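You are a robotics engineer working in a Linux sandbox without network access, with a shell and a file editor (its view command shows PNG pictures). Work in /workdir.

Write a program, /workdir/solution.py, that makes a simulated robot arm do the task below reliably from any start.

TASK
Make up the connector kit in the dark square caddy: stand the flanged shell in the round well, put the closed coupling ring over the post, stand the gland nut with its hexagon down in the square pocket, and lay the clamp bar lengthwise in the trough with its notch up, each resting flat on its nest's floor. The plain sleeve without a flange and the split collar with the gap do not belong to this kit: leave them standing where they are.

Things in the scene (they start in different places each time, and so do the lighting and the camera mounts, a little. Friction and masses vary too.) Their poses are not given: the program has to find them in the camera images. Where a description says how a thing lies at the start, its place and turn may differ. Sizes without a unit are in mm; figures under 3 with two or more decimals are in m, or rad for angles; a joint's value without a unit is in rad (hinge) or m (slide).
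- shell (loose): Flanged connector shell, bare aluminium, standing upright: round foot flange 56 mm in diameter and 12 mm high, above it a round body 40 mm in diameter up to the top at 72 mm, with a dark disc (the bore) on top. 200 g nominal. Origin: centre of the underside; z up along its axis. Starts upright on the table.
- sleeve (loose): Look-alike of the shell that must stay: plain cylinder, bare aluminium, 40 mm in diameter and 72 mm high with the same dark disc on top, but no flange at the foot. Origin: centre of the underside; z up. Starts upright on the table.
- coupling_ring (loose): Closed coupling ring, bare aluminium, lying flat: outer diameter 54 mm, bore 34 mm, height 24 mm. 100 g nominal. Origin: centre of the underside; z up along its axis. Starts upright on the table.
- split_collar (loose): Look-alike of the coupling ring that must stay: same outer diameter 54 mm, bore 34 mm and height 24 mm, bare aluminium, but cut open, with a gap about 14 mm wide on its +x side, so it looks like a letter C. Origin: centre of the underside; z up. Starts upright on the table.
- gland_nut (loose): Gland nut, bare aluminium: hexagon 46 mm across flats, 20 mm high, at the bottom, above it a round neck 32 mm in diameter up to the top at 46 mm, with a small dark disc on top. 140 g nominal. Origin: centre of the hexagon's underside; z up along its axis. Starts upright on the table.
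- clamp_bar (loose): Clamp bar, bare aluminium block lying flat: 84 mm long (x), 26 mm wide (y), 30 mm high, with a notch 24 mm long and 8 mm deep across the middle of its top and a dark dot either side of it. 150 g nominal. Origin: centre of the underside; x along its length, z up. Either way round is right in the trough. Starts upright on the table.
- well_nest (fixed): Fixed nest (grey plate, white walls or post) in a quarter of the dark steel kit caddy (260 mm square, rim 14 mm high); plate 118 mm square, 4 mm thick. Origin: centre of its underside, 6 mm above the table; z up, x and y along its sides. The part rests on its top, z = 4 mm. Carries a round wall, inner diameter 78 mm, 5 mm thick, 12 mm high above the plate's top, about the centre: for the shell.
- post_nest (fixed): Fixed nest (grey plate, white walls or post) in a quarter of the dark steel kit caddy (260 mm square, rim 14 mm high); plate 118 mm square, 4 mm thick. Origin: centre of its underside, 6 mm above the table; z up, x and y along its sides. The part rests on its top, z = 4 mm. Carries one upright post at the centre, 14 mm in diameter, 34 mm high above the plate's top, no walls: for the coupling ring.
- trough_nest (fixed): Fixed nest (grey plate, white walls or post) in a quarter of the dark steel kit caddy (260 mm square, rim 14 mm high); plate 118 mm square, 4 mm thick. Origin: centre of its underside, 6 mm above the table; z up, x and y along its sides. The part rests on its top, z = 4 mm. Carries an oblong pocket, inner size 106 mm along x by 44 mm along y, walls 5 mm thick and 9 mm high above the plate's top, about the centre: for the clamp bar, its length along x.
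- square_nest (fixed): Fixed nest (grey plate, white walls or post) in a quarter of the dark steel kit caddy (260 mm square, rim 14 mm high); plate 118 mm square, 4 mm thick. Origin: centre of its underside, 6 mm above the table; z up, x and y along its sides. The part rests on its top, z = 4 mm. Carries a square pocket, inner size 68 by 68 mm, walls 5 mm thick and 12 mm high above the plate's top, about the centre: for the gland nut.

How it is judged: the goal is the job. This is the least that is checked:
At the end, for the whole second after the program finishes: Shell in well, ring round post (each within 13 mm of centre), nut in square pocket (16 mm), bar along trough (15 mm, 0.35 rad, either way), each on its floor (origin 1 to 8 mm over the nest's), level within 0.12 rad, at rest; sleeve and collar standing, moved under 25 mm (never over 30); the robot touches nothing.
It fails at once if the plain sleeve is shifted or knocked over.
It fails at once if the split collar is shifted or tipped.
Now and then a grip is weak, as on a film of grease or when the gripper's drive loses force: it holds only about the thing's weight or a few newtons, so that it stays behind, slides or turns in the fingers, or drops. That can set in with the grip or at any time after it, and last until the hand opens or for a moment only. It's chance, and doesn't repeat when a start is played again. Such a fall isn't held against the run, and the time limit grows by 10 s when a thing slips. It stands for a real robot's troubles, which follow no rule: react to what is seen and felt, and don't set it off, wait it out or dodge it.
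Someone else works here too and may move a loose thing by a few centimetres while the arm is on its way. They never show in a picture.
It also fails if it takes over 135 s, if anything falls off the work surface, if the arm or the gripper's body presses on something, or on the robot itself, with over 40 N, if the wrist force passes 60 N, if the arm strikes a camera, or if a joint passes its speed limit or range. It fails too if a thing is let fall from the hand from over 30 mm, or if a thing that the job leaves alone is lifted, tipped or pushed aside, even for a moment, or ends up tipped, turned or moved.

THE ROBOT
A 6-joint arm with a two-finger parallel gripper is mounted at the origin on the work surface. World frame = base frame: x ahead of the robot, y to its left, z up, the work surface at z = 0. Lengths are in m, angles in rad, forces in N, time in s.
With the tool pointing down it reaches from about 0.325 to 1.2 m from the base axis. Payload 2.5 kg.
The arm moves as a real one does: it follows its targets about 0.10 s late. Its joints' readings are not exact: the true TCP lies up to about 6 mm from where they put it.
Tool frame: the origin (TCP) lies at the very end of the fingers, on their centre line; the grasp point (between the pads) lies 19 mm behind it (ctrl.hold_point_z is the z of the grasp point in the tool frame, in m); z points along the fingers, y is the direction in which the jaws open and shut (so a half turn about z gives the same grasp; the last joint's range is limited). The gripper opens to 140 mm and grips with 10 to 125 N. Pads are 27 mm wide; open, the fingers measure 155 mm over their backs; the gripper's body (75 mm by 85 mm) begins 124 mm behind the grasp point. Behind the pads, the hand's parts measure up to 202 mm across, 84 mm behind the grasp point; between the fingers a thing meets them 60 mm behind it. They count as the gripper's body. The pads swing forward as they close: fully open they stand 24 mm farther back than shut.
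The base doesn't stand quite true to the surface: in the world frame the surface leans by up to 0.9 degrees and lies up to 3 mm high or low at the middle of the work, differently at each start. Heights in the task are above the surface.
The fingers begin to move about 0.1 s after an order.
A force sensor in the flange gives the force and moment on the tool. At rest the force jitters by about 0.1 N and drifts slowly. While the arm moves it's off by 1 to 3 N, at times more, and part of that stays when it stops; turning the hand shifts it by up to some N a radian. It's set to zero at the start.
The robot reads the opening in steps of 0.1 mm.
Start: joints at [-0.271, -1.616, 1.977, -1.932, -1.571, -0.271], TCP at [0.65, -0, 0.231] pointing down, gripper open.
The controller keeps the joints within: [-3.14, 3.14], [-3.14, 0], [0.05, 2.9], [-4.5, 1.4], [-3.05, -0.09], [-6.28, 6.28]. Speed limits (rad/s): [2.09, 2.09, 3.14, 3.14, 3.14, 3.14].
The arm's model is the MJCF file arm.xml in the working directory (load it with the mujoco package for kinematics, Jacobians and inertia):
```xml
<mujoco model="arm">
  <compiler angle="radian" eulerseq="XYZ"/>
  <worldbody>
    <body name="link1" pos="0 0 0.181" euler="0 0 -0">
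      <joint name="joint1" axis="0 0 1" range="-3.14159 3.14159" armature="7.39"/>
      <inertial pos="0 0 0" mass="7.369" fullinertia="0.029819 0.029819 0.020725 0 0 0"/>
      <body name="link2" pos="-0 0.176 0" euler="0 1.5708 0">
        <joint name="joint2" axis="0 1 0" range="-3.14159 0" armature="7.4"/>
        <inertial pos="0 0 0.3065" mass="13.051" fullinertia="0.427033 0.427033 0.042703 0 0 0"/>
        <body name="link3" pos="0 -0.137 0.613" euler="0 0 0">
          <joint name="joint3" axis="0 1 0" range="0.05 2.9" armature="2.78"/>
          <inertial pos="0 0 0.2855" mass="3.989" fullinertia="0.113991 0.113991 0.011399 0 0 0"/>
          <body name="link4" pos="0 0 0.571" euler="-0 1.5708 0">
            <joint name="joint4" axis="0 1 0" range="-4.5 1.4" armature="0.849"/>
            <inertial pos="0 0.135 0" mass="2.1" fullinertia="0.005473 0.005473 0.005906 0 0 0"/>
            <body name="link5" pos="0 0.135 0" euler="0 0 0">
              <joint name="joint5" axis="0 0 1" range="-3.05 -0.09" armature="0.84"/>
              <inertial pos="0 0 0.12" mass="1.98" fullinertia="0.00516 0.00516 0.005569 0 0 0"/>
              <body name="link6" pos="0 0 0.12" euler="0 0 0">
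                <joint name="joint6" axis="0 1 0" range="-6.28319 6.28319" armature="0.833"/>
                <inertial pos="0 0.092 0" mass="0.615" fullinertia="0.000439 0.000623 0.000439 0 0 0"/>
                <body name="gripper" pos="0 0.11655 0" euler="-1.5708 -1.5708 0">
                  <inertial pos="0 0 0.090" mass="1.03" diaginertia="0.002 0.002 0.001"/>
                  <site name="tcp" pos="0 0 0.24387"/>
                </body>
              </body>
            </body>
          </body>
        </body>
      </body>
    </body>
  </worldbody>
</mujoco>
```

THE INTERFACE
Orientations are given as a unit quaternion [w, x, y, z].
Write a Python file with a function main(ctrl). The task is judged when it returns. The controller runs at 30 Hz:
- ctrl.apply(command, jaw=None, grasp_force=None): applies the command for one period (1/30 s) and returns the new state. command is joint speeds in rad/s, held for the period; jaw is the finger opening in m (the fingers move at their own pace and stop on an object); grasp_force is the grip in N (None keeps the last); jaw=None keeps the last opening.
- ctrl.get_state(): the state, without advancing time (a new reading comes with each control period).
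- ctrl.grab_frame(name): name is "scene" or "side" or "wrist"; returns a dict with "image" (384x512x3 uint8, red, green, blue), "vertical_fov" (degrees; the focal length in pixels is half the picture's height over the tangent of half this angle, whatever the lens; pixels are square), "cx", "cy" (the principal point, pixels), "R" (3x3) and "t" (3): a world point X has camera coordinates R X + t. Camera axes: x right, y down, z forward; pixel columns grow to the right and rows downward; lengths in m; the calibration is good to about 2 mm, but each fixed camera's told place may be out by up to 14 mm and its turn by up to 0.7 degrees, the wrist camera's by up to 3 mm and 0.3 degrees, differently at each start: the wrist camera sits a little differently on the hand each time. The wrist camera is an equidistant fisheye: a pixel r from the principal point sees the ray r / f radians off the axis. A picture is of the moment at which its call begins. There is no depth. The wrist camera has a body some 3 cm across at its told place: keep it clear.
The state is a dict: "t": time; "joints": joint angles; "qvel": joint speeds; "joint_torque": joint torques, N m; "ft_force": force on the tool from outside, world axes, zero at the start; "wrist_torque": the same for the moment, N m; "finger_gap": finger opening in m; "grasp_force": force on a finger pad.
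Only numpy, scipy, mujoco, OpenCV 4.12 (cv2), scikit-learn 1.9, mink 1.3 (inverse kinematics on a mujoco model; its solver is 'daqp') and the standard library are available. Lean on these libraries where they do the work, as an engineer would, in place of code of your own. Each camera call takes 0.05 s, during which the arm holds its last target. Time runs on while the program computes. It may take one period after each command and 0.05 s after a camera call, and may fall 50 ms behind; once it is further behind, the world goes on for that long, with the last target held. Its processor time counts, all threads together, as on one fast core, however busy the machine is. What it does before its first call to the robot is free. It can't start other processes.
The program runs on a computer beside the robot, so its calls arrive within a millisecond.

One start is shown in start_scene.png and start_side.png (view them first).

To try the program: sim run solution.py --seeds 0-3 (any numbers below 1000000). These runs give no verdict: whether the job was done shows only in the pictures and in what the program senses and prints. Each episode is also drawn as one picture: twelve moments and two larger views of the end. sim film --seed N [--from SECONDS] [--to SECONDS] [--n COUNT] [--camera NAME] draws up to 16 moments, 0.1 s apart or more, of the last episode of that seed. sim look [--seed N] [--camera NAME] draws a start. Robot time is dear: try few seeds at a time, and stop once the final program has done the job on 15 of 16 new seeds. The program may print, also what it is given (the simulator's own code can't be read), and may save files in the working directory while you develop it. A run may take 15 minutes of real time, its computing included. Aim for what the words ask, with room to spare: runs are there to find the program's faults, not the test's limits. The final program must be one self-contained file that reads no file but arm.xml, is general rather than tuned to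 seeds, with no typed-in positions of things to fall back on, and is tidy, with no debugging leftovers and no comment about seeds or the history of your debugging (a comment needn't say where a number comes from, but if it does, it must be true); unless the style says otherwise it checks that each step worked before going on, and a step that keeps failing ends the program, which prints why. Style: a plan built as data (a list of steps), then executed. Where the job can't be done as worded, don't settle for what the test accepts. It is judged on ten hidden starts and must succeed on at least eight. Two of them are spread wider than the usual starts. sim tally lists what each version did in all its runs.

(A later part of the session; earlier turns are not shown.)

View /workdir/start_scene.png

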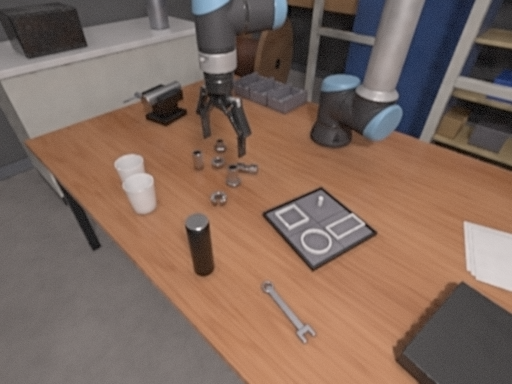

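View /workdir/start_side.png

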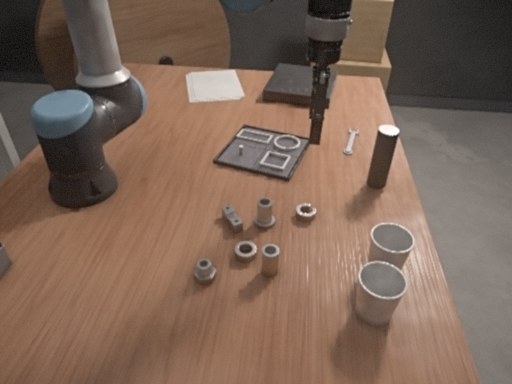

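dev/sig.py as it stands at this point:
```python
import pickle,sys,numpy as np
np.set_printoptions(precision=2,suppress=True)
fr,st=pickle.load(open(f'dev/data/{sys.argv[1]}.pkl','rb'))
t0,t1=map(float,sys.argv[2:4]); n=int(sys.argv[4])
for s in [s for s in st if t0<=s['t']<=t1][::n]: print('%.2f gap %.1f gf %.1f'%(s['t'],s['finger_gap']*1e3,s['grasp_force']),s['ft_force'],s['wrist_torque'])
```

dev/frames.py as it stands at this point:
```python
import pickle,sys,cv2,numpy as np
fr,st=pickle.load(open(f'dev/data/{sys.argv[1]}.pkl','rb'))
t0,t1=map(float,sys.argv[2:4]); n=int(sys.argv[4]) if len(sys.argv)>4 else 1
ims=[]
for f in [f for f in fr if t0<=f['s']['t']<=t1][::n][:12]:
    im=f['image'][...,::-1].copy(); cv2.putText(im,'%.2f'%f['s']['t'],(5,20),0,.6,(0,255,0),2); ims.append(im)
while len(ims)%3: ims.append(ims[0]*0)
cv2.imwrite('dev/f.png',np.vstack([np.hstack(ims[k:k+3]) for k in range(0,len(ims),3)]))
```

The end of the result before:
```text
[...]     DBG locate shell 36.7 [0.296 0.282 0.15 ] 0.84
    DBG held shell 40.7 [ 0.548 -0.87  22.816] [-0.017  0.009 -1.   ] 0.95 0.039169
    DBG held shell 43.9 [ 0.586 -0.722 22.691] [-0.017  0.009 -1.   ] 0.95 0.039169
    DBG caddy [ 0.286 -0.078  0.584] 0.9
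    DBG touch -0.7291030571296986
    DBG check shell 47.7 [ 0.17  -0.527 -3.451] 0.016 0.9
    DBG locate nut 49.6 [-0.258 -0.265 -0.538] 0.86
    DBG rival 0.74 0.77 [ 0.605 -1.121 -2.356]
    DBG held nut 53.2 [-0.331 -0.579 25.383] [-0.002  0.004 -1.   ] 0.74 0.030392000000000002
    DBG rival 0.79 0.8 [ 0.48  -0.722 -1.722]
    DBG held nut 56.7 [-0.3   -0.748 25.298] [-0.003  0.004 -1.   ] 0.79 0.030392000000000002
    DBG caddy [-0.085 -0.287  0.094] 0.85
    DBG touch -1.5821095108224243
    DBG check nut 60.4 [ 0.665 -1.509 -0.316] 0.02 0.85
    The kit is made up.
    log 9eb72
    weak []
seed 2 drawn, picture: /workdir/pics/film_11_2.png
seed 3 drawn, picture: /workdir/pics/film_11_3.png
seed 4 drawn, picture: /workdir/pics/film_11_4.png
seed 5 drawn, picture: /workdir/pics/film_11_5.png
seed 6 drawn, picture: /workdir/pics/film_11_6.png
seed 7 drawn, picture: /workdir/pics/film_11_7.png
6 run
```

```bash
cd /workdir; python dev/sig.py 1ccf2 19 22 1; python dev/sig.py 6c22a 31.8 33 1;  python dev/sig.py db5f6 12 13 1; python dev/frames.py 64ad7 0 7
```

View /workdir/dev/f.png

View /workdir/pics/film_11_4.png

```text
19.01 gap 24.8 gf 25.0 [ 0.21  0.92 -1.27] [ 0.04  0.04 -0.  ]
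19.04 gap 24.8 gf 25.0 [-0.24  0.78 -0.97] [ 0.03  0.05 -0.01]
19.07 gap 24.8 gf 25.0 [-0.15  1.13 -1.21] [ 0.04  0.04 -0.01]
19.11 gap 24.8 gf 25.0 [-0.15  0.77 -2.06] [ 0.04  0.04 -0.01]
19.14 gap 24.8 gf 25.0 [ 0.11  1.05 -1.33] [ 0.06  0.04 -0.02]
19.18 gap 24.8 gf 25.0 [ 0.21  1.48 -1.64] [ 0.06  0.04 -0.01]
19.21 gap 24.8 gf 25.0 [-0.34  1.07 -1.34] [ 0.05  0.02 -0.01]
19.24 gap 24.8 gf 25.0 [-0.36  1.31 -1.44] [ 0.05  0.04 -0.01]
19.27 gap 24.8 gf 25.0 [-0.1   1.25 -1.55] [ 0.06  0.04 -0.02]
19.31 gap 24.8 gf 25.0 [ 0.15  0.73 -1.08] [ 0.04  0.03 -0.  ]
19.34 gap 24.8 gf 25.3 [-0.48  0.87  1.52] [-0.06  0.2  -0.01]
19.38 gap 24.8 gf 25.5 [-0.8   0.4   3.22] [-0.21  0.25 -0.01]
19.41 gap 24.8 gf 25.7 [-0.58  0.08  2.91] [-0.26  0.14 -0.01]
19.44 gap 24.8 gf 25.6 [ 0.38  1.06 -0.08] [ 0.05 -0.17 -0.02]
19.48 gap 24.8 gf 25.5 [-0.04  0.96 -1.32] [ 0.05  0.06 -0.01]
19.51 gap 24.8 gf 25.5 [-0.28  1.12 -0.99] [ 0.05  0.05 -0.02]
19.54 gap 24.8 gf 25.5 [-0.04  1.39 -1.07] [ 0.06  0.04 -0.01]
19.57 gap 24.8 gf 25.5 [-0.08  1.54 -0.98] [ 0.05  0.03 -0.02]
19.61 gap 24.8 gf 25.5 [ 0.14  1.33 -1.2 ] [ 0.08  0.03 -0.01]
19.64 gap 24.8 gf 25.5 [ 0.05  1.42 -1.47] [ 0.06  0.03 -0.02]
19.68 gap 30.4 gf 15.8 [  0.55  -4.88 -10.78] [-1.87  0.11  0.04]
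19.71 gap 31.0 gf 26.9 [ 2.48  1.23 -6.71] [-0.06 -0.88  0.07]
19.74 gap 31.0 gf 26.8 [ 2.14  0.56 -4.95] [-0.2  -0.78  0.06]
19.77 gap 31.0 gf 26.8 [ 1.87  0.56 -4.93] [-0.2  -0.68  0.06]
19.81 gap 31.0 gf 26.8 [ 1.91  0.74 -5.  ] [-0.2  -0.64  0.06]
19.84 gap 31.0 gf 26.8 [ 1.96  0.71 -4.87] [-0.2  -0.65  0.06]
19.88 gap 31.0 gf 26.8 [ 1.87  0.76 -5.08] [-0.21 -0.65  0.05]
19.91 gap 31.0 gf 26.9 [ 2.12  0.98 -5.96] [-0.14 -0.81  0.06]
19.94 gap 31.0 gf 27.0 [  4.84   1.99 -11.52] [ 0.24 -1.66  0.07]
19.98 gap 30.9 gf 27.4 [ 11.72   4.62 -28.21] [ 1.34 -4.14  0.1 ]
20.01 gap 30.9 gf 27.8 [ 22.5    9.72 -52.79] [ 3.58 -7.9   0.17]
20.04 gap 30.9 gf 27.3 [ 23.1    9.88 -47.47] [ 3.8  -8.2   0.23]
20.07 gap 30.9 gf 26.8 [ 10.91   6.22 -19.66] [ 2.31 -3.92  0.2 ]
20.11 gap 31.0 gf 26.5 [ 4.62  3.78 -7.78] [ 1.29 -1.68  0.18]
20.14 gap 31.0 gf 26.5 [ 3.09  3.05 -4.65] [ 0.94 -1.06  0.17]
20.18 gap 31.0 gf 26.5 [ 2.9   2.53 -4.66] [ 0.85 -1.    0.17]
20.21 gap 31.0 gf 26.5 [ 3.15  2.77 -6.11] [ 0.9  -1.18  0.17]
20.24 gap 31.0 gf 26.7 [  5.65   3.76 -12.51] [ 1.28 -2.09  0.18]
20.27 gap 30.9 gf 27.1 [ 12.99   6.68 -29.17] [ 2.39 -4.65  0.2 ]
20.31 gap 30.9 gf 27.5 [ 25.4   12.14 -56.08] [ 4.8  -9.09  0.27]
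20.34 gap 30.9 gf 26.7 [ 22.05  11.17 -46.2 ] [ 4.26 -8.07  0.22]
20.38 gap 31.0 gf 26.3 [ 11.03   7.08 -19.9 ] [ 2.64 -3.9   0.19]
20.41 gap 31.0 gf 26.0 [ 4.58  4.52 -6.85] [ 1.48 -1.52  0.17]
20.44 gap 31.0 gf 26.0 [ 2.5   3.64 -3.58] [ 1.09 -0.84  0.17]
31.82 gap 24.8 gf 26.1 [-3.49 -1.96 16.47] [-0.28  1.67  0.03]
31.85 gap 24.8 gf 25.5 [-1.97 -0.55  8.71] [-0.03  1.03  0.03]
31.88 gap 24.8 gf 25.1 [-0.21  0.44  3.53] [ 0.32  0.18 -0.01]
31.92 gap 24.8 gf 24.9 [0.34 0.12 1.42] [ 0.22 -0.1  -0.03]
31.95 gap 24.8 gf 24.9 [-0.01 -0.16  1.08] [ 0.16 -0.11 -0.02]
31.98 gap 24.8 gf 24.9 [0.08 0.09 1.27] [ 0.15 -0.11 -0.02]
32.02 gap 24.8 gf 24.9 [-0.07 -0.1   1.39] [ 0.15 -0.13 -0.02]
32.05 gap 24.8 gf 24.9 [ 0.17 -0.14  1.12] [ 0.15 -0.12 -0.03]
32.08 gap 30.7 gf 2.7 [-1.82 -6.69  0.17] [-2.55  0.6  -0.01]
32.12 gap 38.1 gf 22.5 [-10.51 -47.63  13.73] [-16.24   3.32  -0.04]
32.15 gap 41.3 gf 26.8 [-15.26 -50.53  24.97] [-17.26   5.15   0.05]
32.18 gap 41.9 gf 25.0 [-15.   -45.91  23.46] [-15.97   5.17   0.07]
32.22 gap 41.9 gf 24.0 [-14.19 -45.16  22.04] [-15.66   4.94   0.06]
32.25 gap 42.1 gf 23.7 [-14.16 -44.91  21.46] [-15.53   4.87   0.06]
32.28 gap 42.1 gf 23.6 [-13.88 -44.5   21.35] [-15.45   4.85   0.06]
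32.32 gap 42.1 gf 23.5 [-13.93 -44.32  21.09] [-15.41   4.85   0.06]
32.35 gap 42.1 gf 23.3 [-13.82 -44.35  20.72] [-15.41   4.77   0.06]
32.38 gap 42.1 gf 21.9 [-12.52 -43.71  17.57] [-15.33   4.32   0.04]
32.42 gap 42.1 gf 18.0 [ -8.79 -42.92   8.51] [-15.11   3.04  -0.03]
32.45 gap 42.1 gf 12.8 [ -4.43 -38.08  -1.08] [-13.63   1.3   -0.12]
32.48 gap 42.7 gf 0.0 [-0.09  2.51  3.13] [ 0.58 -0.11 -0.01]
32.52 gap 42.7 gf 0.0 [-0.23 -0.43  0.87] [ 0.05 -0.04  0.  ]
32.55 gap 42.7 gf 0.0 [-1.   -0.76  0.09] [-0.03  0.02 -0.  ]
32.58 gap 42.7 gf 1.9 [-2.16  1.21  4.9 ] [0.89 0.57 0.05]
32.62 gap 42.7 gf 2.6 [-2.26  1.34  5.55] [0.95 0.59 0.04]
32.65 gap 42.7 gf 2.4 [-2.19  1.43  4.78] [0.97 0.44 0.04]
32.68 gap 42.7 gf 0.7 [-0.48  1.31  1.63] [ 0.72 -0.06  0.  ]
32.72 gap 42.7 gf 0.0 [-0.66 -0.58 -0.58] [-0.    0.02 -0.01]
32.75 gap 42.7 gf 0.0 [-0.49 -0.87 -0.71] [ 0.01  0.01 -0.01]
32.78 gap 42.7 gf 0.0 [ 0.36 -0.96 -1.18] [0.01 0.02 0.  ]
32.82 gap 42.7 gf 0.0 [-0.39 -0.11 -1.7 ] [0.02 0.01 0.  ]
32.85 gap 42.7 gf 0.0 [-1.1   0.21 -1.22] [0.01 0.03 0.01]
32.88 gap 42.7 gf 0.0 [-1.29 -0.51 -2.76] [0.03 0.03 0.01]
32.92 gap 42.7 gf 0.0 [-2.17 -1.59 -1.78] [ 0.02  0.02 -0.  ]
32.95 gap 42.7 gf 0.0 [-1.57 -0.05 -1.51] [0.02 0.03 0.  ]
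32.98 gap 42.7 gf 0.0 [-1.24 -0.27 -1.07] [0.03 0.01 0.  ]
12.03 gap 30.5 gf 24.3 [-0.07  0.86  5.43] [0.25 0.28 0.03]
12.06 gap 30.5 gf 24.3 [-0.7  -0.09  4.78] [0.07 0.34 0.02]
12.09 gap 30.5 gf 24.3 [-0.52 -0.25  4.6 ] [0.09 0.29 0.01]
12.12 gap 30.5 gf 24.3 [-0.59 -0.26  4.69] [0.08 0.28 0.01]
12.21 gap 30.5 gf 24.5 [0.44 0.19 3.13] [ 0.25 -0.02 -0.01]
12.24 gap 30.5 gf 24.4 [0.27 0.21 3.2 ] [ 0.22 -0.04 -0.01]
12.28 gap 31.3 gf 9.5 [0.71 0.14 0.5 ] [ 0.15 -0.16 -0.02]
12.31 gap 31.6 gf 6.5 [ 0.35  0.29 -0.33] [ 0.16 -0.06  0.01]
12.34 gap 31.6 gf 5.9 [-0.13  0.1  -0.72] [ 0.11 -0.    0.02]
12.38 gap 31.6 gf 5.7 [ 0.45 -0.09 -0.87] [ 0.09 -0.03 -0.  ]
12.41 gap 31.6 gf 5.6 [ 0.57 -0.15 -0.72] [ 0.07 -0.03 -0.01]
12.44 gap 30.0 gf 31.6 [ 0.96 -0.58 -3.58] [-0.06 -0.15 -0.01]
12.47 gap 30.0 gf 30.7 [ 0.89  0.52 -2.38] [ 0.01 -0.02 -0.03]
12.51 gap 30.0 gf 30.7 [-0.12 -0.37 -2.4 ] [-0.01  0.02  0.01]
12.54 gap 30.0 gf 30.7 [ 0.24 -0.77 -2.52] [-0.01  0.01  0.02]
12.57 gap 30.0 gf 30.7 [-0.21 -0.35 -1.74] [-0.01 -0.01  0.01]
12.61 gap 30.0 gf 30.7 [-0.11  0.02 -1.38] [-0.   -0.    0.01]
12.64 gap 30.0 gf 30.7 [ 0.52 -1.01 -1.71] [-0.01 -0.02 -0.01]
12.68 gap 30.0 gf 30.7 [ 0.44 -0.59 -1.71] [-0.03 -0.02  0.02]
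12.71 gap 30.0 gf 30.7 [-0.17 -0.26 -2.09] [-0.02 -0.03  0.  ]
12.74 gap 30.0 gf 30.7 [ 0.27  0.2  -1.91] [ 0.01 -0.02  0.01]
12.78 gap 30.0 gf 30.7 [ 0.06 -0.26 -1.59] [ 0. -0. -0.]
12.81 gap 30.0 gf 30.7 [-0.07 -0.04 -1.68] [ 0.01 -0.    0.01]
12.84 gap 30.0 gf 30.7 [-0.22  0.03 -2.09] [ 0.    0.01 -0.  ]
12.88 gap 30.0 gf 30.7 [-0.05  0.1  -2.03] [ 0.02 -0.    0.  ]
```

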